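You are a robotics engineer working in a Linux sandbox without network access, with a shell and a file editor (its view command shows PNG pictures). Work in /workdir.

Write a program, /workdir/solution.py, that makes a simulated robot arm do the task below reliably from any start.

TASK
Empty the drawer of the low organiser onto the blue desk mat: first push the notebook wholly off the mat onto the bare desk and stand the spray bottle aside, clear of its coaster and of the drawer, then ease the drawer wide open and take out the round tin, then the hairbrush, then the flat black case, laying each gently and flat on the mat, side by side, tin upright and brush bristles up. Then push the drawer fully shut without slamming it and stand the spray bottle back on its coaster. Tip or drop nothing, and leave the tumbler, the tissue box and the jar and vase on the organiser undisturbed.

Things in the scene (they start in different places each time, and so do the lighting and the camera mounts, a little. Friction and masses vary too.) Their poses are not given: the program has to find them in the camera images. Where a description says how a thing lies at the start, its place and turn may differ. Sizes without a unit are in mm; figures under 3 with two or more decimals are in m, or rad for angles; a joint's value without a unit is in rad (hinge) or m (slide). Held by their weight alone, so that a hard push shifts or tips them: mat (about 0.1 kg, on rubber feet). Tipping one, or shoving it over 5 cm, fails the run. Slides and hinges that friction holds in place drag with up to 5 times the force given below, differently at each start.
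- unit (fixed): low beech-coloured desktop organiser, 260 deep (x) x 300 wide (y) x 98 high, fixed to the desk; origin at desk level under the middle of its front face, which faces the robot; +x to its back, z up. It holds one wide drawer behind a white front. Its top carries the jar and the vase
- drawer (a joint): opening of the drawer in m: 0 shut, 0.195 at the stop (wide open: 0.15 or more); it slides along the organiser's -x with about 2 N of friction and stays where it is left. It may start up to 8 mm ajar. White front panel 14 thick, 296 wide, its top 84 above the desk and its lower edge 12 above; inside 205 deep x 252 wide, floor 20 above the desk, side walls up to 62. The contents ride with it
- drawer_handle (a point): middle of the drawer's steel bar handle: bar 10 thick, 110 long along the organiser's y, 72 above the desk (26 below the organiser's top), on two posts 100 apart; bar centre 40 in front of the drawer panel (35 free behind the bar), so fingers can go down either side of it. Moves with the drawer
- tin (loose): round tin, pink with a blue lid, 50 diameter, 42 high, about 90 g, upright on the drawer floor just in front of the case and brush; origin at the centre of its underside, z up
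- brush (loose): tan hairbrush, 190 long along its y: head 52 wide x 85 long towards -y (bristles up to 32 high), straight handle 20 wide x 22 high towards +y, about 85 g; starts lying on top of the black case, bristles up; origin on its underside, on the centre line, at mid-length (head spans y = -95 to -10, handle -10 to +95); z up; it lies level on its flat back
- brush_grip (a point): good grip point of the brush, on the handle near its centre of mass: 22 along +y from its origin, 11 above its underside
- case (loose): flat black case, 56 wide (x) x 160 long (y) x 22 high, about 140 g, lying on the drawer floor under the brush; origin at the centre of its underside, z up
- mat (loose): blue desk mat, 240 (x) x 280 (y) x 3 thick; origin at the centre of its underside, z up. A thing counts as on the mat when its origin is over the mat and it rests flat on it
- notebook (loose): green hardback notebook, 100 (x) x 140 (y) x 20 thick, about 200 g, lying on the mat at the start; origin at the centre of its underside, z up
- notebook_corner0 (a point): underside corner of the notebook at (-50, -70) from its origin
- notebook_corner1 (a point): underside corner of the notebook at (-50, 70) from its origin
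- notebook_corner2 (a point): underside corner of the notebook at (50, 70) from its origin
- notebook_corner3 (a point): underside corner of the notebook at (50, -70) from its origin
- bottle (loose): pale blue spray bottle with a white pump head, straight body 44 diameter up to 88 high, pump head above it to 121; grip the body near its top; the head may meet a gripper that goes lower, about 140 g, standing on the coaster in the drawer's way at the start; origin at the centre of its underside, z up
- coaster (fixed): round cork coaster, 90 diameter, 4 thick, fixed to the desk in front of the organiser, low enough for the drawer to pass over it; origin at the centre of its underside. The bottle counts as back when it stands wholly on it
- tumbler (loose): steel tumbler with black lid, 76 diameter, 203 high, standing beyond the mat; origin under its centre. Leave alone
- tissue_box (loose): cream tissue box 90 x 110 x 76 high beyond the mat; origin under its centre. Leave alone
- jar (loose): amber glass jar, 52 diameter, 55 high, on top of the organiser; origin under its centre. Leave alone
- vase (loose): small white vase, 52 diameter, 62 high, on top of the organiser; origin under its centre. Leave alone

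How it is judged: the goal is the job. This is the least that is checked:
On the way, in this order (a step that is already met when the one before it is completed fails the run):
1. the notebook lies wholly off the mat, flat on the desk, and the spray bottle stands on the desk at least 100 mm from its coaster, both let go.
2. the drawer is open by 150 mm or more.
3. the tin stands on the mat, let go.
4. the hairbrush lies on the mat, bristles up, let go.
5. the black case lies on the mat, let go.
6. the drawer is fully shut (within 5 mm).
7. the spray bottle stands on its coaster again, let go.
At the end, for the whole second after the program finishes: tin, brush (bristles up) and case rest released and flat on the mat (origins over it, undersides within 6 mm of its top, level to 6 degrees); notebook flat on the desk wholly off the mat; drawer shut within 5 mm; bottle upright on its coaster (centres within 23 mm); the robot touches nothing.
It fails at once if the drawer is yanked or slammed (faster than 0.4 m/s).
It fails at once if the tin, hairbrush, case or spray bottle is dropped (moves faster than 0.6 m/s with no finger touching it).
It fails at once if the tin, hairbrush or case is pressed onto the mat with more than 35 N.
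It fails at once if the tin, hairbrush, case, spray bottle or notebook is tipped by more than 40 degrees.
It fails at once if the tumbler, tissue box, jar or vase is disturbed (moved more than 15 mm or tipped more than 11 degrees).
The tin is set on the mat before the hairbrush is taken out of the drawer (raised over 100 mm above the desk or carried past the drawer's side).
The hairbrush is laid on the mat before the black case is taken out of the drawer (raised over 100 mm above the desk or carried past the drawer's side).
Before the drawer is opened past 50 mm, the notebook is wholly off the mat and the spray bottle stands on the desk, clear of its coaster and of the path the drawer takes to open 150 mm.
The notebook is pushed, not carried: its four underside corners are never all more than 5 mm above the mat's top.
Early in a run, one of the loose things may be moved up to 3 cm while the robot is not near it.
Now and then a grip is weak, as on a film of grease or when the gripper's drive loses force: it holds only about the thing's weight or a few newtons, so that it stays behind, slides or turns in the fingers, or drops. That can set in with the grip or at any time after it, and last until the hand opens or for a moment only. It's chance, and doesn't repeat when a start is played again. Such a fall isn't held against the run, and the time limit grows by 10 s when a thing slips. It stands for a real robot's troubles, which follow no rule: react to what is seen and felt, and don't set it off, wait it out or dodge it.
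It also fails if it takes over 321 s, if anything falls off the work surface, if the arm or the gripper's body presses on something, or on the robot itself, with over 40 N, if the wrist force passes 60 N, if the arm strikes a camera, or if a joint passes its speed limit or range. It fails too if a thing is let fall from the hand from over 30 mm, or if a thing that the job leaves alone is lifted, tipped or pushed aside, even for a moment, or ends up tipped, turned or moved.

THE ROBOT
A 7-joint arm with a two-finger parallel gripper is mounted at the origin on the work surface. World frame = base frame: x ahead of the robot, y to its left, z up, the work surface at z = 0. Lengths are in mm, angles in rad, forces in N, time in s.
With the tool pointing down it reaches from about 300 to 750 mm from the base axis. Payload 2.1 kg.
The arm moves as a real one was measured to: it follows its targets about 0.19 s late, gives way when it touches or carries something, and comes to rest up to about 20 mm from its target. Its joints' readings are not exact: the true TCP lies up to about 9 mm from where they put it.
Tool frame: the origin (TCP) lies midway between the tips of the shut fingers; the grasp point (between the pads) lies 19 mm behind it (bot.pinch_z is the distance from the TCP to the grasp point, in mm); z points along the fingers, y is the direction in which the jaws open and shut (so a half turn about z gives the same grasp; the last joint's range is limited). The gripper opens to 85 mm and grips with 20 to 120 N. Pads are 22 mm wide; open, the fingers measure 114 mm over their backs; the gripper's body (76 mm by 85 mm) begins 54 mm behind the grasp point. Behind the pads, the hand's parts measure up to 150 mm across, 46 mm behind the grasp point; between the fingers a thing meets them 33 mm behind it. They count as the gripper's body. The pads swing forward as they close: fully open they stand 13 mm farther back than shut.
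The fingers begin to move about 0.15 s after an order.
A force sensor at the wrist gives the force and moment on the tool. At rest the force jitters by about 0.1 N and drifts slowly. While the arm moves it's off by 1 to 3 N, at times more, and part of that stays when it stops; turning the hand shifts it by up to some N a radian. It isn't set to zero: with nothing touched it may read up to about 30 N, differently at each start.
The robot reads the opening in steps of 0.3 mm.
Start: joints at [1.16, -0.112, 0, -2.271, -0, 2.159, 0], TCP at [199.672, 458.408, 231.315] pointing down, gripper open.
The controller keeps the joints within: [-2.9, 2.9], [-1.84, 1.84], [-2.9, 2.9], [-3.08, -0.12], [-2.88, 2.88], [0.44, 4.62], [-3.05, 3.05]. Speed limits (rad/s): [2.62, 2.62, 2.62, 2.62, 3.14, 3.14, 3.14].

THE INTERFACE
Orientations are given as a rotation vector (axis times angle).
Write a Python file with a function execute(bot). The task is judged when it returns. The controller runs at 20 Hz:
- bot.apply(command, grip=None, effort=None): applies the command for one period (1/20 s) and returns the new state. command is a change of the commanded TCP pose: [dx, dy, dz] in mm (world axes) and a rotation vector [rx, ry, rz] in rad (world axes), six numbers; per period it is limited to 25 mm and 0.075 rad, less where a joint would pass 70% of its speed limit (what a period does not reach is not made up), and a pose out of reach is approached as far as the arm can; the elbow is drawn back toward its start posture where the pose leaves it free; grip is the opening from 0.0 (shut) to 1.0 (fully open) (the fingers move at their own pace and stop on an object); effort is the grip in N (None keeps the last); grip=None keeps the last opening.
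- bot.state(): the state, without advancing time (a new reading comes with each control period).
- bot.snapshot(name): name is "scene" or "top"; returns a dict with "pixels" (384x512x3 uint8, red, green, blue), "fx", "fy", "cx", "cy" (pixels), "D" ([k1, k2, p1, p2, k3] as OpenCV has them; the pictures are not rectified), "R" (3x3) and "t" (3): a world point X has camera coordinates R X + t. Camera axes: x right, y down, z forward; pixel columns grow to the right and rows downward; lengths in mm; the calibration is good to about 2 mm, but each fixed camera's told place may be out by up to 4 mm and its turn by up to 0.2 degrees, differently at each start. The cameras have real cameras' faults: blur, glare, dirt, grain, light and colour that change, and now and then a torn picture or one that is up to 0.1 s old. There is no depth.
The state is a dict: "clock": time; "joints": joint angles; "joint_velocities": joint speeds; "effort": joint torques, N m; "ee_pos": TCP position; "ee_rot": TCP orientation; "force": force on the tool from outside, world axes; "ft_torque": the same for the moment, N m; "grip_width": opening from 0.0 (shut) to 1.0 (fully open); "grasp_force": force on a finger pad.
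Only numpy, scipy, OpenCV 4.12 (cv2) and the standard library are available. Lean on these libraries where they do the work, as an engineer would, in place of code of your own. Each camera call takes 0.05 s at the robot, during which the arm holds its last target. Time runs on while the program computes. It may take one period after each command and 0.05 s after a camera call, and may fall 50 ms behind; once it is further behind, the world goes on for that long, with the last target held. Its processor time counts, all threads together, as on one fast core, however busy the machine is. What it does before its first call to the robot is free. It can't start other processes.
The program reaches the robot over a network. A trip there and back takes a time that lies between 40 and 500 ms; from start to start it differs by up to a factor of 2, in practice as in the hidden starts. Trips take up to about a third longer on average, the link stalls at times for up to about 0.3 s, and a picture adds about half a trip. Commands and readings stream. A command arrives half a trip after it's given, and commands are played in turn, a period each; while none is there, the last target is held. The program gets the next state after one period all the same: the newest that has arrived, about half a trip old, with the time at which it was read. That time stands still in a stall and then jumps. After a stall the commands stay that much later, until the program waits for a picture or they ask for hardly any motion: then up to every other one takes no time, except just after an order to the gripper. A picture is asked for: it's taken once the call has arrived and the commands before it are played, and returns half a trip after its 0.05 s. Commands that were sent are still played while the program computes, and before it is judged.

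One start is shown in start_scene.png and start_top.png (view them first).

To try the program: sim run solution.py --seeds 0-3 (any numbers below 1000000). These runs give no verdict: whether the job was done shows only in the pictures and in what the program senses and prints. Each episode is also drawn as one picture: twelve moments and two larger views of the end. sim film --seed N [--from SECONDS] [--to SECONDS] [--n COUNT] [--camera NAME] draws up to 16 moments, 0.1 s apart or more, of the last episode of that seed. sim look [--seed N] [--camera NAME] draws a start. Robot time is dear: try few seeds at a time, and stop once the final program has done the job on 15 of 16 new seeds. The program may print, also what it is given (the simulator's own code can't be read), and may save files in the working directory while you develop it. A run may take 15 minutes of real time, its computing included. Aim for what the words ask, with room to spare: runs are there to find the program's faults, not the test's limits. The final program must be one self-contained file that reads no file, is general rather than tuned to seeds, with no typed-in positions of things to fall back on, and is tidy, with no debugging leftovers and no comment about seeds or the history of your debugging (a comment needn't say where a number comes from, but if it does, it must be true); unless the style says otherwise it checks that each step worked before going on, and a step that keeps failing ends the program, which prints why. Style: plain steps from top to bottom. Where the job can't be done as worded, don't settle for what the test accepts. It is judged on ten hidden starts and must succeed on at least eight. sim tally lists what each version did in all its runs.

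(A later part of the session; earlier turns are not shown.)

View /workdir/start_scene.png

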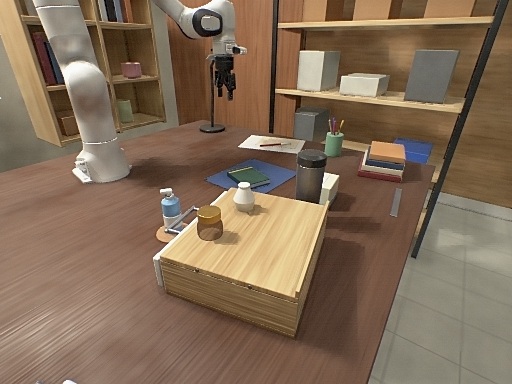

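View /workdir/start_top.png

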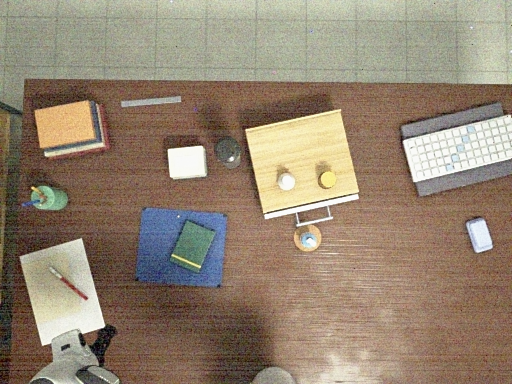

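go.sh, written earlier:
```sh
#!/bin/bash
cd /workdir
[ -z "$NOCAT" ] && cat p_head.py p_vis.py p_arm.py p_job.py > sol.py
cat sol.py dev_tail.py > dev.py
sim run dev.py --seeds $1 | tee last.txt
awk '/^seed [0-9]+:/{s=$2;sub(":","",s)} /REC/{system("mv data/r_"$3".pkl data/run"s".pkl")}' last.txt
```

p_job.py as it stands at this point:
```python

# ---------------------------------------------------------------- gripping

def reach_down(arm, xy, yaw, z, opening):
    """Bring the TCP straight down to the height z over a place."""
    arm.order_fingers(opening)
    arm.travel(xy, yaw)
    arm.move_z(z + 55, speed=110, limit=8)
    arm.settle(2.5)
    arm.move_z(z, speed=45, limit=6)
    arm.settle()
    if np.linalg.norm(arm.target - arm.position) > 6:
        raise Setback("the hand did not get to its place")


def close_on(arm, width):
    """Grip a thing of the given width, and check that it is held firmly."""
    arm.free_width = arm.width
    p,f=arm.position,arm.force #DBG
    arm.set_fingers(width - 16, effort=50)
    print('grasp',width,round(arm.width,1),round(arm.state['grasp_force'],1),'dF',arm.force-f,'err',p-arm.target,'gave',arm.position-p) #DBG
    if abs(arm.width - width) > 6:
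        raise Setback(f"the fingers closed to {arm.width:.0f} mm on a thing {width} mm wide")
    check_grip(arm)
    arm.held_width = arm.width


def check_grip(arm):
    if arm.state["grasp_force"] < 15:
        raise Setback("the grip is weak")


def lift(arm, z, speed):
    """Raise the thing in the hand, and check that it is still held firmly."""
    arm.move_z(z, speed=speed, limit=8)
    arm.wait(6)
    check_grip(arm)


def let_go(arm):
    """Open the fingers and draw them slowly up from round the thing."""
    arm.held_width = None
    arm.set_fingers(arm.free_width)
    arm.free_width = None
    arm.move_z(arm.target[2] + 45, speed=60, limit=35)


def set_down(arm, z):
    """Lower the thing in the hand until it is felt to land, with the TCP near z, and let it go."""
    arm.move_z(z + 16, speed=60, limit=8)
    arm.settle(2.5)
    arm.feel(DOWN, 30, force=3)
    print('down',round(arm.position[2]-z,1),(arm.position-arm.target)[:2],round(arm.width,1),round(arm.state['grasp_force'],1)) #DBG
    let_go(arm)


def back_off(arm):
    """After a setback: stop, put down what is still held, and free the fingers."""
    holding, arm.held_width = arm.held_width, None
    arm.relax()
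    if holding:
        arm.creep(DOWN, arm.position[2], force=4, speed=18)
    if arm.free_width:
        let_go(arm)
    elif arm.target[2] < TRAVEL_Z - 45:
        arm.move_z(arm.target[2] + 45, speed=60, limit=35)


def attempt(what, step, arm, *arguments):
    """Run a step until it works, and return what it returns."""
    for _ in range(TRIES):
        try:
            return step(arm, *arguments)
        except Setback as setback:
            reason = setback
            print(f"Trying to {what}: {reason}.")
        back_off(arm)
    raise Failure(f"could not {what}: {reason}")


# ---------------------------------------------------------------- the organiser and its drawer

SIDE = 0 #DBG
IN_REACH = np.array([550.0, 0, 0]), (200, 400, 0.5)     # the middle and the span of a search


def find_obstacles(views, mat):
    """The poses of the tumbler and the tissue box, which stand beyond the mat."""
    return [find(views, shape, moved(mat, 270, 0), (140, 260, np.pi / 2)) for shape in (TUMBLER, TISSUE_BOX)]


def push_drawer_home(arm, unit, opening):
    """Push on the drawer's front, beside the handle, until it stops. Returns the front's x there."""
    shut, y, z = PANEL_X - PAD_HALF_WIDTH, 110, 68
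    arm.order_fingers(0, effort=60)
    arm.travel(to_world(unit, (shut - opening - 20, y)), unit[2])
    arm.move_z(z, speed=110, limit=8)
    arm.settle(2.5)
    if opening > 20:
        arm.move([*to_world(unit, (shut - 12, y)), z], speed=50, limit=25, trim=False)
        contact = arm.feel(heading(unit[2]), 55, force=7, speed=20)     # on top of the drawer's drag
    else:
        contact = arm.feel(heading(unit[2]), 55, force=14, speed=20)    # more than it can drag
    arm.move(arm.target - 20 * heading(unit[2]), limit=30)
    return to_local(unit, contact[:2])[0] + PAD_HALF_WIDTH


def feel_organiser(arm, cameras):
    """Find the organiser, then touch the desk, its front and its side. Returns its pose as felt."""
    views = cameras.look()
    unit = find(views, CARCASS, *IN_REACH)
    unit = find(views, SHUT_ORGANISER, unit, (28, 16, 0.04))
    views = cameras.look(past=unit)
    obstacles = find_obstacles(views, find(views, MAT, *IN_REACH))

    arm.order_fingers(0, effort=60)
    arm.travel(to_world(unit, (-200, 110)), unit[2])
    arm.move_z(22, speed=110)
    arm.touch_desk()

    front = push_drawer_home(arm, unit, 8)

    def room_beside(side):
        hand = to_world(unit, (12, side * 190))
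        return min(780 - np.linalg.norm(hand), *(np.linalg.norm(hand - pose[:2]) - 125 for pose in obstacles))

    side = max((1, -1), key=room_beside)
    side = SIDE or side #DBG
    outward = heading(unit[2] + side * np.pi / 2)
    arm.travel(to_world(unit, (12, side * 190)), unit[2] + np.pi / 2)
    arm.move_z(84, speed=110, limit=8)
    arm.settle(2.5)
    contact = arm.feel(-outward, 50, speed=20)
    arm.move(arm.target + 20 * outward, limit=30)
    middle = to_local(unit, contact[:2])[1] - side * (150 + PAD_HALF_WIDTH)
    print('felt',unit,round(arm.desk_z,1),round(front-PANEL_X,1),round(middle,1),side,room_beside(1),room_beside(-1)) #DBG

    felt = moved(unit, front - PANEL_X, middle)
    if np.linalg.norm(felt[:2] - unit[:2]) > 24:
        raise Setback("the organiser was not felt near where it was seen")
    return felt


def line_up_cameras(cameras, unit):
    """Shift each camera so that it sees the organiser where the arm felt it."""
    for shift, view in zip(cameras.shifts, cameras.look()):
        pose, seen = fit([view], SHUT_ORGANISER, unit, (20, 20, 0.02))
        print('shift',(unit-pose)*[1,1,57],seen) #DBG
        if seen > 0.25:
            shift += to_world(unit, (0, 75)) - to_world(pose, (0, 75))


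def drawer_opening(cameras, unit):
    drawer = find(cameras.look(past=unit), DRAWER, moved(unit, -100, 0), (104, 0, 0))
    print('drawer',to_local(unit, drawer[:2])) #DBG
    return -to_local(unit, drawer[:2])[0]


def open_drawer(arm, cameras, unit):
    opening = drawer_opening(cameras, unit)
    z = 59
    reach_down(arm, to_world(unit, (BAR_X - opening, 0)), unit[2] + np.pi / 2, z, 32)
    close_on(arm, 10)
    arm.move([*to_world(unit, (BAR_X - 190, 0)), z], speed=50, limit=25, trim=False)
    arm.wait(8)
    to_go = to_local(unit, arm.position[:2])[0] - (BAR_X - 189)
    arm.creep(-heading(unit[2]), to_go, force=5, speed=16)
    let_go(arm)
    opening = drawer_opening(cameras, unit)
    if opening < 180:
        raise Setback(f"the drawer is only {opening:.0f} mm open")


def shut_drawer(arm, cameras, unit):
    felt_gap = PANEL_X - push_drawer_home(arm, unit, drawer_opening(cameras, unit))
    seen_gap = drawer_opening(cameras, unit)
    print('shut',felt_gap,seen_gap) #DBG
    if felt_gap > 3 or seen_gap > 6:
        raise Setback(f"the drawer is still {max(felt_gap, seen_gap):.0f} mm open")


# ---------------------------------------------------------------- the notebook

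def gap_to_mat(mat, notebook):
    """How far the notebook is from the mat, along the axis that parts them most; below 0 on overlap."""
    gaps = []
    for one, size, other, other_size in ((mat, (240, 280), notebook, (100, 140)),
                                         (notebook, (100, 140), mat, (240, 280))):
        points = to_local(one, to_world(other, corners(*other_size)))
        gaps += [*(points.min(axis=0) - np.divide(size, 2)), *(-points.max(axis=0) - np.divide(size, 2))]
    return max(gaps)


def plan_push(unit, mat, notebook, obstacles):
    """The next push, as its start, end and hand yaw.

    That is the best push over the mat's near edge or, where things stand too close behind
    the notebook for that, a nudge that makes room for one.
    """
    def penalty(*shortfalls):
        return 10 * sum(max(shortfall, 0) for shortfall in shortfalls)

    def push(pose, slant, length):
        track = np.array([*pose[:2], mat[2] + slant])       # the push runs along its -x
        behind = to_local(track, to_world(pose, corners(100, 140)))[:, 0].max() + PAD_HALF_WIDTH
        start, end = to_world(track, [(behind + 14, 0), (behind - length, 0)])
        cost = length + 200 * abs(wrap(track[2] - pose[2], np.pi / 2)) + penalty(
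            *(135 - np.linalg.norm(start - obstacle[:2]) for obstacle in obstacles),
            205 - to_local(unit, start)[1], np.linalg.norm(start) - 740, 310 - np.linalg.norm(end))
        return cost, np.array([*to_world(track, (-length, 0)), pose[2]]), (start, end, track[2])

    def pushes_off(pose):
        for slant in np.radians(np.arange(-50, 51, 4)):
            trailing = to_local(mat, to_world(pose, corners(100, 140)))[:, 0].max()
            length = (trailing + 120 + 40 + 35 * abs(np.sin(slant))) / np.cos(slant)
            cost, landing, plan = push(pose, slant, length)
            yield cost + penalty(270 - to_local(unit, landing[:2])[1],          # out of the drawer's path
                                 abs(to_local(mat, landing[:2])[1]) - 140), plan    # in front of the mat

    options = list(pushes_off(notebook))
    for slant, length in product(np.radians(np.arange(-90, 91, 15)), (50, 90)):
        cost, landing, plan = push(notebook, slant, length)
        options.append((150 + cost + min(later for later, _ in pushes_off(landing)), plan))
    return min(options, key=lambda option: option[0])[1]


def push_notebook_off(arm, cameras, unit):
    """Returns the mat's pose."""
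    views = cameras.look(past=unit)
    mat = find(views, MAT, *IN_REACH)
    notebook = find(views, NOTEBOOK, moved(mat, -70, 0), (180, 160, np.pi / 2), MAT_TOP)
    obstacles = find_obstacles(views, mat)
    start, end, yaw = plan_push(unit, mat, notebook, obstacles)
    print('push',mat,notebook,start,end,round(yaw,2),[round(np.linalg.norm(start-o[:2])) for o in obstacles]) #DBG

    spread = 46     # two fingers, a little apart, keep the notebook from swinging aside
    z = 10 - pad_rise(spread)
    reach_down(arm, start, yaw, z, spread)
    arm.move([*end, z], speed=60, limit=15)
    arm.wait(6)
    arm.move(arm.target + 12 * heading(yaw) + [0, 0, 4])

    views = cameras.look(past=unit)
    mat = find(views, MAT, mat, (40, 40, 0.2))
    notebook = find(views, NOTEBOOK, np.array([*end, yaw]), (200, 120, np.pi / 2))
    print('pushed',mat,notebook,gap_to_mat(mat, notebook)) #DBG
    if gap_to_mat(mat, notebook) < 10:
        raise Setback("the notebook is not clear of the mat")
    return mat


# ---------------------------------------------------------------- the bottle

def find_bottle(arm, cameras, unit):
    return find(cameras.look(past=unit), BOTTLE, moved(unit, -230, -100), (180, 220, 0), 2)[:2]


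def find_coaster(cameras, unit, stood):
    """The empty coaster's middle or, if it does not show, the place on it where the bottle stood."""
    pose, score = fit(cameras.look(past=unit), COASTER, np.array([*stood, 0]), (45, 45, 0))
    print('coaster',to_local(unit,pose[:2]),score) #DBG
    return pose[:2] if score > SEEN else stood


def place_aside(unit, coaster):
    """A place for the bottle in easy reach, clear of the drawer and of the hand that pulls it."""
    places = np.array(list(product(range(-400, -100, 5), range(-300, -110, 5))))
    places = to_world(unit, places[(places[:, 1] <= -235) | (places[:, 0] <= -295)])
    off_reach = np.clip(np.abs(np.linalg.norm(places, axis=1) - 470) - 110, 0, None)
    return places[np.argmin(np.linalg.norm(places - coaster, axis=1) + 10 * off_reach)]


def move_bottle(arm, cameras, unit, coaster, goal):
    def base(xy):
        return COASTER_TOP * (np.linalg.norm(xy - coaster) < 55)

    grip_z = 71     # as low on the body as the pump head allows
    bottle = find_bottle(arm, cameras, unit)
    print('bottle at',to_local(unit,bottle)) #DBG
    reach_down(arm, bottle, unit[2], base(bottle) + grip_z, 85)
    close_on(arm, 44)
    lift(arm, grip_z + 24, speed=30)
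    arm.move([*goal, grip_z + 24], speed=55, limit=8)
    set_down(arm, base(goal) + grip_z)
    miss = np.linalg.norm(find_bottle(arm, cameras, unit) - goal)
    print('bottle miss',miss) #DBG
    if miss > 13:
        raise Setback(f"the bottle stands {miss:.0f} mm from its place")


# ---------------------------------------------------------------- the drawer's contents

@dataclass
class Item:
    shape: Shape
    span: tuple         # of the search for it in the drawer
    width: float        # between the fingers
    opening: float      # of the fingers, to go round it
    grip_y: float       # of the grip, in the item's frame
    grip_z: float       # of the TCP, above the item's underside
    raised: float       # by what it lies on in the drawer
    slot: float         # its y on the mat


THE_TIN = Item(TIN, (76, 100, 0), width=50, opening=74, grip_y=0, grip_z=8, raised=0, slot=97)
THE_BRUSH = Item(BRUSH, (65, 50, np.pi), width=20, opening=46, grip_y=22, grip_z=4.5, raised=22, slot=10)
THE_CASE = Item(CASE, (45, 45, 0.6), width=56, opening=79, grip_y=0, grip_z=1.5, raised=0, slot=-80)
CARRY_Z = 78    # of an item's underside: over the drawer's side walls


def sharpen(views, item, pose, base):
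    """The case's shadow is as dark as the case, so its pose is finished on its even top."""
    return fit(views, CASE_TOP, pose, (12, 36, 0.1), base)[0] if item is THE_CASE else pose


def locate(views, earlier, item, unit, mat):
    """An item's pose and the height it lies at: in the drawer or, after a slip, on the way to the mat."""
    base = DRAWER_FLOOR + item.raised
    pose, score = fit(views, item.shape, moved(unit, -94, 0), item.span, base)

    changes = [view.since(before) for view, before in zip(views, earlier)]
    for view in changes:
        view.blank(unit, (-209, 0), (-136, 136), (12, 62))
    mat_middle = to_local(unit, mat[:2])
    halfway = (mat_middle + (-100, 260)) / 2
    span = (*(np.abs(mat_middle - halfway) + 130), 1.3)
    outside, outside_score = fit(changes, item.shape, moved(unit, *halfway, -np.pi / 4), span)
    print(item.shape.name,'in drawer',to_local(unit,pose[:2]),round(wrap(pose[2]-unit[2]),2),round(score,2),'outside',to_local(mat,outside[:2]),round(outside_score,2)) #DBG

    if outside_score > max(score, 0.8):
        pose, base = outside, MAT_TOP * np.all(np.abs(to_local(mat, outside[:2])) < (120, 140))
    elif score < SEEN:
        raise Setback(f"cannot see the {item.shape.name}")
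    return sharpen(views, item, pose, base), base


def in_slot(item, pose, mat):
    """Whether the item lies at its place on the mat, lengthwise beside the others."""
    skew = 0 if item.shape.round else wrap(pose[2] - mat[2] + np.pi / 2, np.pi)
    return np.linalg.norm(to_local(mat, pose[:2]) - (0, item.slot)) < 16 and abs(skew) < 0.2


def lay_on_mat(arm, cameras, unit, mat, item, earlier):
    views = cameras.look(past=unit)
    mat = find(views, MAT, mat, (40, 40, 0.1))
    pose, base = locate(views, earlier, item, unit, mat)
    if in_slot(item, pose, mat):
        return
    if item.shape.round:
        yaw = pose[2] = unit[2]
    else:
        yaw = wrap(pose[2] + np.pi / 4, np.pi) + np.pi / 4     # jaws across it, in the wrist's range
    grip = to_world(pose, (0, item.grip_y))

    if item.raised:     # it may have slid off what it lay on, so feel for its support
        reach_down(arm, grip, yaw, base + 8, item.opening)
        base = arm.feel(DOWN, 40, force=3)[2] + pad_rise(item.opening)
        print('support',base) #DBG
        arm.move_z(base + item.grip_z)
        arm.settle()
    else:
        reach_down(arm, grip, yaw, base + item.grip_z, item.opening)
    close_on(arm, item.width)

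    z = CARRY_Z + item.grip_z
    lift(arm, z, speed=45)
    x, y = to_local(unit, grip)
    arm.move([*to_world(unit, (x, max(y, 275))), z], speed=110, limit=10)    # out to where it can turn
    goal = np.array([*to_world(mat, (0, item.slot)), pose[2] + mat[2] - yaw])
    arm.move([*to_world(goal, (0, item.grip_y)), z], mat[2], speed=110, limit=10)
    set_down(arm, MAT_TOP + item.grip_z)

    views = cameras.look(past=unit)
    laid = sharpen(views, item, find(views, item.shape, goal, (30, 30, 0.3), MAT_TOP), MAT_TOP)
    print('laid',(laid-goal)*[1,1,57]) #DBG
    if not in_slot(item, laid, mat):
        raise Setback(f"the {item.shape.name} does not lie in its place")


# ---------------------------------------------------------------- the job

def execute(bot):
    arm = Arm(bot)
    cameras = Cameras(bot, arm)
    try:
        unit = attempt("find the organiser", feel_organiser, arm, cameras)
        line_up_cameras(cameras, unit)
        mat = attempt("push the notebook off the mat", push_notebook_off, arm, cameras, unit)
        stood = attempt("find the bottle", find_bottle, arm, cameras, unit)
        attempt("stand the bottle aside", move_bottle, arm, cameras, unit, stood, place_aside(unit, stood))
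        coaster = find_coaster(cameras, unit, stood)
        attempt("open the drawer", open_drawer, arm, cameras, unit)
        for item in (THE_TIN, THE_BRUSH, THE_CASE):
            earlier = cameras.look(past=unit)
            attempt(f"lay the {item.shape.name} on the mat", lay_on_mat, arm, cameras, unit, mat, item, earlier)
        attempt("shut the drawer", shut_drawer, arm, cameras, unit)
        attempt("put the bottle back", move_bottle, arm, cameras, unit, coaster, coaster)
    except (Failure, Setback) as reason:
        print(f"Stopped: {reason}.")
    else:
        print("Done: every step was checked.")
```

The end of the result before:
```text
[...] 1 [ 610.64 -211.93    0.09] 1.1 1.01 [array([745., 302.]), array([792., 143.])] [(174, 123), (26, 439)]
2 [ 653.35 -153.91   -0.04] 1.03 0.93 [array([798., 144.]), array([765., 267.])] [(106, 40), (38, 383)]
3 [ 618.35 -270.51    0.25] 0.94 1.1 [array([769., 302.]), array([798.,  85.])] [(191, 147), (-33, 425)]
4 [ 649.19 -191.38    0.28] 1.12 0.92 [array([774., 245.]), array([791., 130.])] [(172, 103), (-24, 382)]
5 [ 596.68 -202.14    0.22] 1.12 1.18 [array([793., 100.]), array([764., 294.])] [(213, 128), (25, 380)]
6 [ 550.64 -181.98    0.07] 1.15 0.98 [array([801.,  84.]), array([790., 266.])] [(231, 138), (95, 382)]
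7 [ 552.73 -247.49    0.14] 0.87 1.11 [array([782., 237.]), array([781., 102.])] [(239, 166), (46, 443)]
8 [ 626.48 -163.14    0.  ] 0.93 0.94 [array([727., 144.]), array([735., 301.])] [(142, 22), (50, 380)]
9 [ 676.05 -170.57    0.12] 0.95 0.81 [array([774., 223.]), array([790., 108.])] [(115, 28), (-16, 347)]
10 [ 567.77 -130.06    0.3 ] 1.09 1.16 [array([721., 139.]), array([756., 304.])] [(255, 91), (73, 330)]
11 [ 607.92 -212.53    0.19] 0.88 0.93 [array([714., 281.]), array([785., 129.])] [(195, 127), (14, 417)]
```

```bash
cd /workdir; sed -i 's/(12, 36, 0.1)/(12, 44, 0.1)/' p_job.py; cat p_head.py p_vis.py p_arm.py p_job.py | sed 's/^        line_up_cameras(cameras, unit)/        line_up_cameras(cameras, unit); return/' > sol.py; cp data/run8.pkl /tmp/r8.pkl; NOCAT=1 ./go.sh 0,8; mv /tmp/r8.pkl data/run8.pkl; cat p_head.py p_vis.py p_arm.py p_job.py | grep -v '#DBG' > solution.py; sed -n '/--- moving/,$p' solution.py; awk 'length>112' solution.py
```

```text
seed 0: ran (30.96 s, 0.68 s of it while the program computed)
  peaks (forces smoothed over 0.04 s; joint_speed as a share of its limit): {'wrist_N': 17.89, 'joint_speed': 0.56}
  printed:
      23.3 felt [ 572.31 -152.75   -0.28] 2.1 5.7 -8.6 -1 -4.4046150325768565 149.04291552612506
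      29.5 shift [ 0.03 -9.39 -0.27] 0.891451
      29.5 shift [ 10.09 -11.17   0.27] 0.6537182
      29.6 REC 449ef0
seed 8: ran (31.47 s, 0.55 s of it while the program computed)
  peaks (forces smoothed over 0.04 s; joint_speed as a share of its limit): {'wrist_N': 18.65, 'joint_speed': 0.53}
  printed:
      24.3 felt [ 626.48 -163.14    0.  ] 2.2 7.7 -5.3 -1 22.20391087550115 49.82610140032068
      30.1 shift [ 4.02 -4.99 -0.05] 0.8863771
      30.1 shift [ 0.02 -5.5   0.  ] 0.5910703
      30.1 REC dd6443
seed 0 drawn, picture: /workdir/pics/film_26_0.png
seed 8 drawn, picture: /workdir/pics/film_26_8.png
2 run
# ---------------------------------------------------------------- moving

# The arm's links as (offset along x, offset along z, twist), and a model of its give and
# joint friction that was fitted to logged moves.
LINKS = [(0, 333, 0), (0, 0, -90), (0, 316, 90), (82.5, 0, 90), (-82.5, 384, -90), (0, 0, 90), (88, 107, 90)]
JOINT_STIFFNESS = np.diag([40, 30, 50, 25, 35, 25, 10])     # N m/rad
FLANGE_STIFFNESS = np.diag([400, 400, 400, 15, 15, 15])     # N/m and N m/rad
JOINT_FRICTION = np.array([0.45, 0.85, 0.72, 0.8, 0.57, 0.6, 0.42])    # N m
TO_METRES = np.array([1e-3, 1e-3, 1e-3, 1, 1, 1])


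def jacobians(state):
    """The Jacobians of the TCP and of the flange, in metres."""
    frame, origin, axes, origins = np.eye(3), np.zeros(3), [], []
    turns = Rotation.from_euler("XZ", np.c_[np.radians(LINKS)[:, 2], state["joints"]]).as_matrix()
    for (along_x, along_z, _), rotation in zip(LINKS, turns):
        frame = frame @ rotation
        origin = origin + along_x * (frame @ rotation.T)[:, 0] + along_z * frame[:, 2]
        axes.append(frame[:, 2])
        origins.append(origin)
    return [np.c_[np.cross(axes, (point - origins) / 1000), axes].T for point in (state["ee_pos"], origin)]


class Arm:
    """Leads the hand, pointing down, along a path and makes up for the arm's friction and sag."""

    PERIOD = 0.05
    LAG = 6     # periods until a command shows in the readings

    def __init__(self, bot):
        self.bot = bot
        self.state = bot.state()
        self.periods = 0            # commands sent so far
        self.desk_z = 0.0           # the height that the arm reads with its fingertips on the desk
        self.home = self.target = self.position
        self.yaw = Rotation.from_rotvec(self.state["ee_rot"]).as_euler("ZYX")[0]
        self.trail = deque([(self.target, self.yaw)] * self.LAG, maxlen=self.LAG)
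        self.forces = deque([self.state["force"]], maxlen=4)
        self.rest_force, self.force_limit = self.force, np.inf      # the guard of the latest move
        self.slack = np.zeros(7)    # which way each joint was last driven, from -1 to 1
        self.lead = np.zeros(6)     # the part of the command that is there for friction and present error
        self.held_width = None      # set while the hand carries something
        self.free_width = None      # the opening that frees what the fingers were closed on

    @property
    def position(self):
        return self.state["ee_pos"] - [0, 0, self.desk_z]

    @property
    def width(self):
        return 85 * self.state["grip_width"]

    @property
    def force(self):
        return np.mean(self.forces, axis=0)

    def send(self, command=np.zeros(6), grip=None, effort=None):
        """One control period."""
        self.state = self.bot.apply(command, grip, effort)
        self.periods += 1
        self.trail.append((self.target, self.yaw))
        self.forces.append(self.state["force"])
        if self.held_width and self.width < self.held_width - 6:
            self.held_width = None
            raise Setback("it slipped out of the fingers")

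    def following_error(self):
        """The hand's error across its path, where the lag plays no part. Zero during fast moves."""
        due, due_yaw = self.trail[0]
        error, path = due - self.position, self.target - due
        if np.linalg.norm(path) > 30:
            return np.zeros(6)
        if np.linalg.norm(path) > 0.5:
            error -= path * (error @ path) / (path @ path)
        tilt = (Rotation.from_euler("ZX", [due_yaw, np.pi])
                * Rotation.from_rotvec(self.state["ee_rot"]).inv()).as_rotvec()
        tilt[2] *= abs(self.yaw - due_yaw) < 0.01
        return np.r_[np.clip(error, -5, 5), np.clip(tilt, -0.02, 0.02)]

    def friction_lead(self, motion):
        """How far the command must run ahead of the hand to overcome the joints' friction."""
        tool, flange = jacobians(self.state)
        joint_motion = np.linalg.pinv(tool) @ (motion * TO_METRES)
        self.slack = np.clip(self.slack + np.clip(joint_motion / 0.0005, -0.7, 0.7), -1, 1)
        stiffness = JOINT_STIFFNESS + flange.T @ FLANGE_STIFFNESS @ flange
        return tool @ np.linalg.solve(stiffness, JOINT_FRICTION * self.slack) / TO_METRES

    def step(self, target, yaw, trim=True):
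        """Advance the target by one period; with trim, also correct the following error."""
        motion = np.r_[target - self.target, 0, 0, yaw - self.yaw]
        self.target, self.yaw = target, yaw
        error = trim * self.following_error()
        before = self.lead
        self.lead = 0.75 * self.friction_lead(motion + 0.1 * error) + 0.4 * error   # all of it would hunt
        self.send(motion + 0.05 * error + self.lead - before)

    def wait(self, periods):
        for _ in range(periods):
            self.send()

    def check_force(self):
        if np.linalg.norm(self.force - self.rest_force) > self.force_limit:
            raise Setback("the hand met something")

    def settle(self, tolerance=1.8):
        """Trim until the hand rests on its target, for two seconds at most."""
        close = 0
        for _ in range(40):
            self.step(self.target, self.yaw)
            self.check_force()
            close = close + 1 if np.linalg.norm(self.target - self.position) < tolerance else 0
            if close == 3:
                break

    def relax(self):
        """Take the target back to where the hand is, so that it stops pressing."""
        back = self.position - self.target
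        self.trail.extend([(self.position, self.yaw)] * self.LAG)
        self.target = self.position
        parts = int(np.linalg.norm(back) / 12) + 1
        for _ in range(parts):
            self.send(np.r_[back / parts, 0, 0, 0])

    def move(self, goal, yaw=None, speed=150, limit=20, trim=True, swing=False):
        """Move smoothly in a straight line, or in a swing round the base. Stops if it meets a force."""
        start, goal = self.target, np.asarray(goal, float)
        start_yaw, yaw = self.yaw, self.yaw if yaw is None else yaw
        first, last = np.log(complex(*start[:2])), np.log(complex(*goal[:2]))   # log radius and bearing

        def path(shares):
            points = start + shares[:, None] * (goal - start)
            if swing:
                spiral = np.exp(first + shares * (last - first))
                points[:, 0], points[:, 1] = spiral.real, spiral.imag
            return points

        length = np.linalg.norm(np.diff(path(np.linspace(0, 1, 9)), axis=0), axis=1).sum()
        wrist_turn = abs(yaw - start_yaw - (last - first).imag)
        seconds = max(length / speed, np.sqrt(length / 200), abs(yaw - start_yaw) / 0.85, wrist_turn / 1.25)
        shares = (1 - np.cos(np.linspace(0, np.pi, int(seconds / self.PERIOD) + 2)[1:])) / 2
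        self.rest_force, self.force_limit = self.force, limit
        for point, share in zip(path(shares), shares):
            self.step(point, start_yaw + share * (yaw - start_yaw), trim)
            self.check_force()

    def touch_desk(self):
        """Feel for the desk with the shut fingers and count heights from there."""
        height = self.feel(DOWN, 40)[2]
        self.desk_z += height
        self.target = self.target - [0, 0, height]

    def move_z(self, z, **options):
        self.move([*self.target[:2], z], **options)

    def travel(self, xy, yaw=None):
        """Rise to the travel height and swing over to a place."""
        if self.target[2] < TRAVEL_Z - 1:
            self.move_z(TRAVEL_Z)
        self.move([*xy, TRAVEL_Z], yaw, speed=280, swing=True)

    def creep(self, direction, reach, force, speed):
        """Creep along a direction until something resists. Returns the hand's place there, or None."""
        self.wait(4)
        start, rest, contact = self.position, self.force, None
        give = 20 + 2.5 * force     # how far the target may get ahead of a hand that is held up
        for _ in range(int((reach + give) / (speed * self.PERIOD))):
            if (self.position - start) @ direction >= reach:
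                break
            if (rest - self.state["force"]) @ direction > force:
                self.wait(3)
                if (rest - self.force) @ direction > force:
                    contact = self.position
                    break
            self.step(self.target + direction * speed * self.PERIOD, self.yaw)
        self.relax()
        return contact

    def feel(self, direction, reach, force=4, speed=14):
        """Creep up to something that must be there."""
        contact = self.creep(direction, reach, force, speed)
        if contact is None:
            raise Setback("felt nothing where something should be")
        return contact

    def order_fingers(self, width, effort=None):
        self.send(grip=width / 85, effort=effort)

    def set_fingers(self, width, effort=None):
        """Ease the fingers to an opening and wait until they stand still."""
        for part in np.linspace(self.width, width, int(abs(width - self.width) / 4) + 2)[1:]:
            self.order_fingers(np.clip(part, 0, 85), effort)
        self.wait(6)
        for _ in range(20):
            before = self.width
            self.wait(3)
            if abs(self.width - before) < 0.4:
                break


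def pad_rise(width):
    """How far the fingertips stand above the TCP at an opening."""
    return 13 * (width / 85) * (width - 36) / (85 - 36)


class Cameras:
    """Takes pictures with the arm drawn back to where it started."""

    NAMES = ("top", "scene")

    def __init__(self, bot, arm):
        self.bot, self.arm = bot, arm
        self.shifts = [np.zeros(2) for _ in self.NAMES]     # corrections to the cameras' told places
        self.shots, self.taken_at = [], None                # the latest pictures, and when they were taken

    def look(self, past=None):
        """Both cameras' views, new if the arm has acted since the last ones.

        What the organiser at the pose `past` hides is blanked out.
        """
        if self.arm.periods != self.taken_at:
            if np.linalg.norm(self.arm.target[:2] - self.arm.home[:2]) > 1:
                self.arm.travel(self.arm.home[:2])
                self.arm.wait(4)
            self.shots = [[self.bot.snapshot(name) for _ in range(3)] for name in self.NAMES]
            self.taken_at = self.arm.periods
        views = [View(shots, shift) for shots, shift in zip(self.shots, self.shifts)]
        if past is not None:
            for view in views:
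                view.blank(past, (0, 260), (-150, 150), (0, 98))
        return views


# ---------------------------------------------------------------- gripping

def reach_down(arm, xy, yaw, z, opening):
    """Bring the TCP straight down to the height z over a place."""
    arm.order_fingers(opening)
    arm.travel(xy, yaw)
    arm.move_z(z + 55, speed=110, limit=8)
    arm.settle(2.5)
    arm.move_z(z, speed=45, limit=6)
    arm.settle()
    if np.linalg.norm(arm.target - arm.position) > 6:
        raise Setback("the hand did not get to its place")


def close_on(arm, width):
    """Grip a thing of the given width, and check that it is held firmly."""
    arm.free_width = arm.width
    arm.set_fingers(width - 16, effort=50)
    if abs(arm.width - width) > 6:
        raise Setback(f"the fingers closed to {arm.width:.0f} mm on a thing {width} mm wide")
    check_grip(arm)
    arm.held_width = arm.width


def check_grip(arm):
    if arm.state["grasp_force"] < 15:
        raise Setback("the grip is weak")


def lift(arm, z, speed):
    """Raise the thing in the hand, and check that it is still held firmly."""
    arm.move_z(z, speed=speed, limit=8)
    arm.wait(6)
    check_grip(arm)


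def let_go(arm):
    """Open the fingers and draw them slowly up from round the thing."""
    arm.held_width = None
    arm.set_fingers(arm.free_width)
    arm.free_width = None
    arm.move_z(arm.target[2] + 45, speed=60, limit=35)


def set_down(arm, z):
    """Lower the thing in the hand until it is felt to land, with the TCP near z, and let it go."""
    arm.move_z(z + 16, speed=60, limit=8)
    arm.settle(2.5)
    arm.feel(DOWN, 30, force=3)
    let_go(arm)


def back_off(arm):
    """After a setback: stop, put down what is still held, and free the fingers."""
    holding, arm.held_width = arm.held_width, None
    arm.relax()
    if holding:
        arm.creep(DOWN, arm.position[2], force=4, speed=18)
    if arm.free_width:
        let_go(arm)
    elif arm.target[2] < TRAVEL_Z - 45:
        arm.move_z(arm.target[2] + 45, speed=60, limit=35)


def attempt(what, step, arm, *arguments):
    """Run a step until it works, and return what it returns."""
    for _ in range(TRIES):
        try:
            return step(arm, *arguments)
        except Setback as setback:
            reason = setback
            print(f"Trying to {what}: {reason}.")
        back_off(arm)
    raise Failure(f"could not {what}: {reason}")


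# ---------------------------------------------------------------- the organiser and its drawer

IN_REACH = np.array([550.0, 0, 0]), (200, 400, 0.5)     # the middle and the span of a search


def find_obstacles(views, mat):
    """The poses of the tumbler and the tissue box, which stand beyond the mat."""
    return [find(views, shape, moved(mat, 270, 0), (140, 260, np.pi / 2)) for shape in (TUMBLER, TISSUE_BOX)]


def push_drawer_home(arm, unit, opening):
    """Push on the drawer's front, beside the handle, until it stops. Returns the front's x there."""
    shut, y, z = PANEL_X - PAD_HALF_WIDTH, 110, 68
    arm.order_fingers(0, effort=60)
    arm.travel(to_world(unit, (shut - opening - 20, y)), unit[2])
    arm.move_z(z, speed=110, limit=8)
    arm.settle(2.5)
    if opening > 20:
        arm.move([*to_world(unit, (shut - 12, y)), z], speed=50, limit=25, trim=False)
        contact = arm.feel(heading(unit[2]), 55, force=7, speed=20)     # on top of the drawer's drag
    else:
        contact = arm.feel(heading(unit[2]), 55, force=14, speed=20)    # more than it can drag
    arm.move(arm.target - 20 * heading(unit[2]), limit=30)
    return to_local(unit, contact[:2])[0] + PAD_HALF_WIDTH


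def feel_organiser(arm, cameras):
    """Find the organiser, then touch the desk, its front and its side. Returns its pose as felt."""
    views = cameras.look()
    unit = find(views, CARCASS, *IN_REACH)
    unit = find(views, SHUT_ORGANISER, unit, (28, 16, 0.04))
    views = cameras.look(past=unit)
    obstacles = find_obstacles(views, find(views, MAT, *IN_REACH))

    arm.order_fingers(0, effort=60)
    arm.travel(to_world(unit, (-200, 110)), unit[2])
    arm.move_z(22, speed=110)
    arm.touch_desk()

    front = push_drawer_home(arm, unit, 8)

    def room_beside(side):
        hand = to_world(unit, (12, side * 190))
        return min(780 - np.linalg.norm(hand), *(np.linalg.norm(hand - pose[:2]) - 125 for pose in obstacles))

    side = max((1, -1), key=room_beside)
    outward = heading(unit[2] + side * np.pi / 2)
    arm.travel(to_world(unit, (12, side * 190)), unit[2] + np.pi / 2)
    arm.move_z(84, speed=110, limit=8)
    arm.settle(2.5)
    contact = arm.feel(-outward, 50, speed=20)
    arm.move(arm.target + 20 * outward, limit=30)
    middle = to_local(unit, contact[:2])[1] - side * (150 + PAD_HALF_WIDTH)

    felt = moved(unit, front - PANEL_X, middle)
    if np.linalg.norm(felt[:2] - unit[:2]) > 24:
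        raise Setback("the organiser was not felt near where it was seen")
    return felt


def line_up_cameras(cameras, unit):
    """Shift each camera so that it sees the organiser where the arm felt it."""
    for shift, view in zip(cameras.shifts, cameras.look()):
        pose, seen = fit([view], SHUT_ORGANISER, unit, (20, 20, 0.02))
        if seen > 0.25:
            shift += to_world(unit, (0, 75)) - to_world(pose, (0, 75))


def drawer_opening(cameras, unit):
    drawer = find(cameras.look(past=unit), DRAWER, moved(unit, -100, 0), (104, 0, 0))
    return -to_local(unit, drawer[:2])[0]


def open_drawer(arm, cameras, unit):
    opening = drawer_opening(cameras, unit)
    z = 59
    reach_down(arm, to_world(unit, (BAR_X - opening, 0)), unit[2] + np.pi / 2, z, 32)
    close_on(arm, 10)
    arm.move([*to_world(unit, (BAR_X - 190, 0)), z], speed=50, limit=25, trim=False)
    arm.wait(8)
    to_go = to_local(unit, arm.position[:2])[0] - (BAR_X - 189)
    arm.creep(-heading(unit[2]), to_go, force=5, speed=16)
    let_go(arm)
    opening = drawer_opening(cameras, unit)
    if opening < 180:
        raise Setback(f"the drawer is only {opening:.0f} mm open")


def shut_drawer(arm, cameras, unit):
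    felt_gap = PANEL_X - push_drawer_home(arm, unit, drawer_opening(cameras, unit))
    seen_gap = drawer_opening(cameras, unit)
    if felt_gap > 3 or seen_gap > 6:
        raise Setback(f"the drawer is still {max(felt_gap, seen_gap):.0f} mm open")


# ---------------------------------------------------------------- the notebook

def gap_to_mat(mat, notebook):
    """How far the notebook is from the mat, along the axis that parts them most; below 0 on overlap."""
    gaps = []
    for one, size, other, other_size in ((mat, (240, 280), notebook, (100, 140)),
                                         (notebook, (100, 140), mat, (240, 280))):
        points = to_local(one, to_world(other, corners(*other_size)))
        gaps += [*(points.min(axis=0) - np.divide(size, 2)), *(-points.max(axis=0) - np.divide(size, 2))]
    return max(gaps)


def plan_push(unit, mat, notebook, obstacles):
    """The next push, as its start, end and hand yaw.

    That is the best push over the mat's near edge or, where things stand too close behind
    the notebook for that, a nudge that makes room for one.
    """
    def penalty(*shortfalls):
        return 10 * sum(max(shortfall, 0) for shortfall in shortfalls)

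    def push(pose, slant, length):
        track = np.array([*pose[:2], mat[2] + slant])       # the push runs along its -x
        behind = to_local(track, to_world(pose, corners(100, 140)))[:, 0].max() + PAD_HALF_WIDTH
        start, end = to_world(track, [(behind + 14, 0), (behind - length, 0)])
        cost = length + 200 * abs(wrap(track[2] - pose[2], np.pi / 2)) + penalty(
            *(135 - np.linalg.norm(start - obstacle[:2]) for obstacle in obstacles),
            205 - to_local(unit, start)[1], np.linalg.norm(start) - 740, 310 - np.linalg.norm(end))
        return cost, np.array([*to_world(track, (-length, 0)), pose[2]]), (start, end, track[2])

    def pushes_off(pose):
        for slant in np.radians(np.arange(-50, 51, 4)):
            trailing = to_local(mat, to_world(pose, corners(100, 140)))[:, 0].max()
            length = (trailing + 120 + 40 + 35 * abs(np.sin(slant))) / np.cos(slant)
            cost, landing, plan = push(pose, slant, length)
            yield cost + penalty(270 - to_local(unit, landing[:2])[1],          # out of the drawer's path
                                 abs(to_local(mat, landing[:2])[1]) - 140), plan    # in front of the mat

    options = list(pushes_off(notebook))
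    for slant, length in product(np.radians(np.arange(-90, 91, 15)), (50, 90)):
        cost, landing, plan = push(notebook, slant, length)
        options.append((150 + cost + min(later for later, _ in pushes_off(landing)), plan))
    return min(options, key=lambda option: option[0])[1]


def push_notebook_off(arm, cameras, unit):
    """Returns the mat's pose."""
    views = cameras.look(past=unit)
    mat = find(views, MAT, *IN_REACH)
    notebook = find(views, NOTEBOOK, moved(mat, -70, 0), (180, 160, np.pi / 2), MAT_TOP)
    obstacles = find_obstacles(views, mat)
    start, end, yaw = plan_push(unit, mat, notebook, obstacles)

    spread = 46     # two fingers, a little apart, keep the notebook from swinging aside
    z = 10 - pad_rise(spread)
    reach_down(arm, start, yaw, z, spread)
    arm.move([*end, z], speed=60, limit=15)
    arm.wait(6)
    arm.move(arm.target + 12 * heading(yaw) + [0, 0, 4])

    views = cameras.look(past=unit)
    mat = find(views, MAT, mat, (40, 40, 0.2))
    notebook = find(views, NOTEBOOK, np.array([*end, yaw]), (200, 120, np.pi / 2))
    if gap_to_mat(mat, notebook) < 10:
        raise Setback("the notebook is not clear of the mat")
    return mat


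# ---------------------------------------------------------------- the bottle

def find_bottle(arm, cameras, unit):
    return find(cameras.look(past=unit), BOTTLE, moved(unit, -230, -100), (180, 220, 0), 2)[:2]


def find_coaster(cameras, unit, stood):
    """The empty coaster's middle or, if it does not show, the place on it where the bottle stood."""
    pose, score = fit(cameras.look(past=unit), COASTER, np.array([*stood, 0]), (45, 45, 0))
    return pose[:2] if score > SEEN else stood


def place_aside(unit, coaster):
    """A place for the bottle in easy reach, clear of the drawer and of the hand that pulls it."""
    places = np.array(list(product(range(-400, -100, 5), range(-300, -110, 5))))
    places = to_world(unit, places[(places[:, 1] <= -235) | (places[:, 0] <= -295)])
    off_reach = np.clip(np.abs(np.linalg.norm(places, axis=1) - 470) - 110, 0, None)
    return places[np.argmin(np.linalg.norm(places - coaster, axis=1) + 10 * off_reach)]


def move_bottle(arm, cameras, unit, coaster, goal):
    def base(xy):
        return COASTER_TOP * (np.linalg.norm(xy - coaster) < 55)

    grip_z = 71     # as low on the body as the pump head allows
    bottle = find_bottle(arm, cameras, unit)
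    reach_down(arm, bottle, unit[2], base(bottle) + grip_z, 85)
    close_on(arm, 44)
    lift(arm, grip_z + 24, speed=30)
    arm.move([*goal, grip_z + 24], speed=55, limit=8)
    set_down(arm, base(goal) + grip_z)
    miss = np.linalg.norm(find_bottle(arm, cameras, unit) - goal)
    if miss > 13:
        raise Setback(f"the bottle stands {miss:.0f} mm from its place")


# ---------------------------------------------------------------- the drawer's contents

@dataclass
class Item:
    shape: Shape
    span: tuple         # of the search for it in the drawer
    width: float        # between the fingers
    opening: float      # of the fingers, to go round it
    grip_y: float       # of the grip, in the item's frame
    grip_z: float       # of the TCP, above the item's underside
    raised: float       # by what it lies on in the drawer
    slot: float         # its y on the mat


THE_TIN = Item(TIN, (76, 100, 0), width=50, opening=74, grip_y=0, grip_z=8, raised=0, slot=97)
THE_BRUSH = Item(BRUSH, (65, 50, np.pi), width=20, opening=46, grip_y=22, grip_z=4.5, raised=22, slot=10)
THE_CASE = Item(CASE, (45, 45, 0.6), width=56, opening=79, grip_y=0, grip_z=1.5, raised=0, slot=-80)
CARRY_Z = 78    # of an item's underside: over the drawer's side walls


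def sharpen(views, item, pose, base):
    """The case's shadow is as dark as the case, so its pose is finished on its even top."""
    return fit(views, CASE_TOP, pose, (12, 44, 0.1), base)[0] if item is THE_CASE else pose


def locate(views, earlier, item, unit, mat):
    """An item's pose and the height it lies at: in the drawer or, after a slip, on the way to the mat."""
    base = DRAWER_FLOOR + item.raised
    pose, score = fit(views, item.shape, moved(unit, -94, 0), item.span, base)

    changes = [view.since(before) for view, before in zip(views, earlier)]
    for view in changes:
        view.blank(unit, (-209, 0), (-136, 136), (12, 62))
    mat_middle = to_local(unit, mat[:2])
    halfway = (mat_middle + (-100, 260)) / 2
    span = (*(np.abs(mat_middle - halfway) + 130), 1.3)
    outside, outside_score = fit(changes, item.shape, moved(unit, *halfway, -np.pi / 4), span)

    if outside_score > max(score, 0.8):
        pose, base = outside, MAT_TOP * np.all(np.abs(to_local(mat, outside[:2])) < (120, 140))
    elif score < SEEN:
        raise Setback(f"cannot see the {item.shape.name}")
    return sharpen(views, item, pose, base), base


def in_slot(item, pose, mat):
    """Whether the item lies at its place on the mat, lengthwise beside the others."""
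    skew = 0 if item.shape.round else wrap(pose[2] - mat[2] + np.pi / 2, np.pi)
    return np.linalg.norm(to_local(mat, pose[:2]) - (0, item.slot)) < 16 and abs(skew) < 0.2


def lay_on_mat(arm, cameras, unit, mat, item, earlier):
    views = cameras.look(past=unit)
    mat = find(views, MAT, mat, (40, 40, 0.1))
    pose, base = locate(views, earlier, item, unit, mat)
    if in_slot(item, pose, mat):
        return
    if item.shape.round:
        yaw = pose[2] = unit[2]
    else:
        yaw = wrap(pose[2] + np.pi / 4, np.pi) + np.pi / 4     # jaws across it, in the wrist's range
    grip = to_world(pose, (0, item.grip_y))

    if item.raised:     # it may have slid off what it lay on, so feel for its support
        reach_down(arm, grip, yaw, base + 8, item.opening)
        base = arm.feel(DOWN, 40, force=3)[2] + pad_rise(item.opening)
        arm.move_z(base + item.grip_z)
        arm.settle()
    else:
        reach_down(arm, grip, yaw, base + item.grip_z, item.opening)
    close_on(arm, item.width)

    z = CARRY_Z + item.grip_z
    lift(arm, z, speed=45)
    x, y = to_local(unit, grip)
    arm.move([*to_world(unit, (x, max(y, 275))), z], speed=110, limit=10)    # out to where it can turn
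    goal = np.array([*to_world(mat, (0, item.slot)), pose[2] + mat[2] - yaw])
    arm.move([*to_world(goal, (0, item.grip_y)), z], mat[2], speed=110, limit=10)
    set_down(arm, MAT_TOP + item.grip_z)

    views = cameras.look(past=unit)
    laid = sharpen(views, item, find(views, item.shape, goal, (30, 30, 0.3), MAT_TOP), MAT_TOP)
    if not in_slot(item, laid, mat):
        raise Setback(f"the {item.shape.name} does not lie in its place")


# ---------------------------------------------------------------- the job

def execute(bot):
    arm = Arm(bot)
    cameras = Cameras(bot, arm)
    try:
        unit = attempt("find the organiser", feel_organiser, arm, cameras)
        line_up_cameras(cameras, unit)
        mat = attempt("push the notebook off the mat", push_notebook_off, arm, cameras, unit)
        stood = attempt("find the bottle", find_bottle, arm, cameras, unit)
        attempt("stand the bottle aside", move_bottle, arm, cameras, unit, stood, place_aside(unit, stood))
        coaster = find_coaster(cameras, unit, stood)
        attempt("open the drawer", open_drawer, arm, cameras, unit)
        for item in (THE_TIN, THE_BRUSH, THE_CASE):
            earlier = cameras.look(past=unit)
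            attempt(f"lay the {item.shape.name} on the mat", lay_on_mat, arm, cameras, unit, mat, item, earlier)
        attempt("shut the drawer", shut_drawer, arm, cameras, unit)
        attempt("put the bottle back", move_bottle, arm, cameras, unit, coaster, coaster)
    except (Failure, Setback) as reason:
        print(f"Stopped: {reason}.")
    else:
        print("Done: every step was checked.")
```

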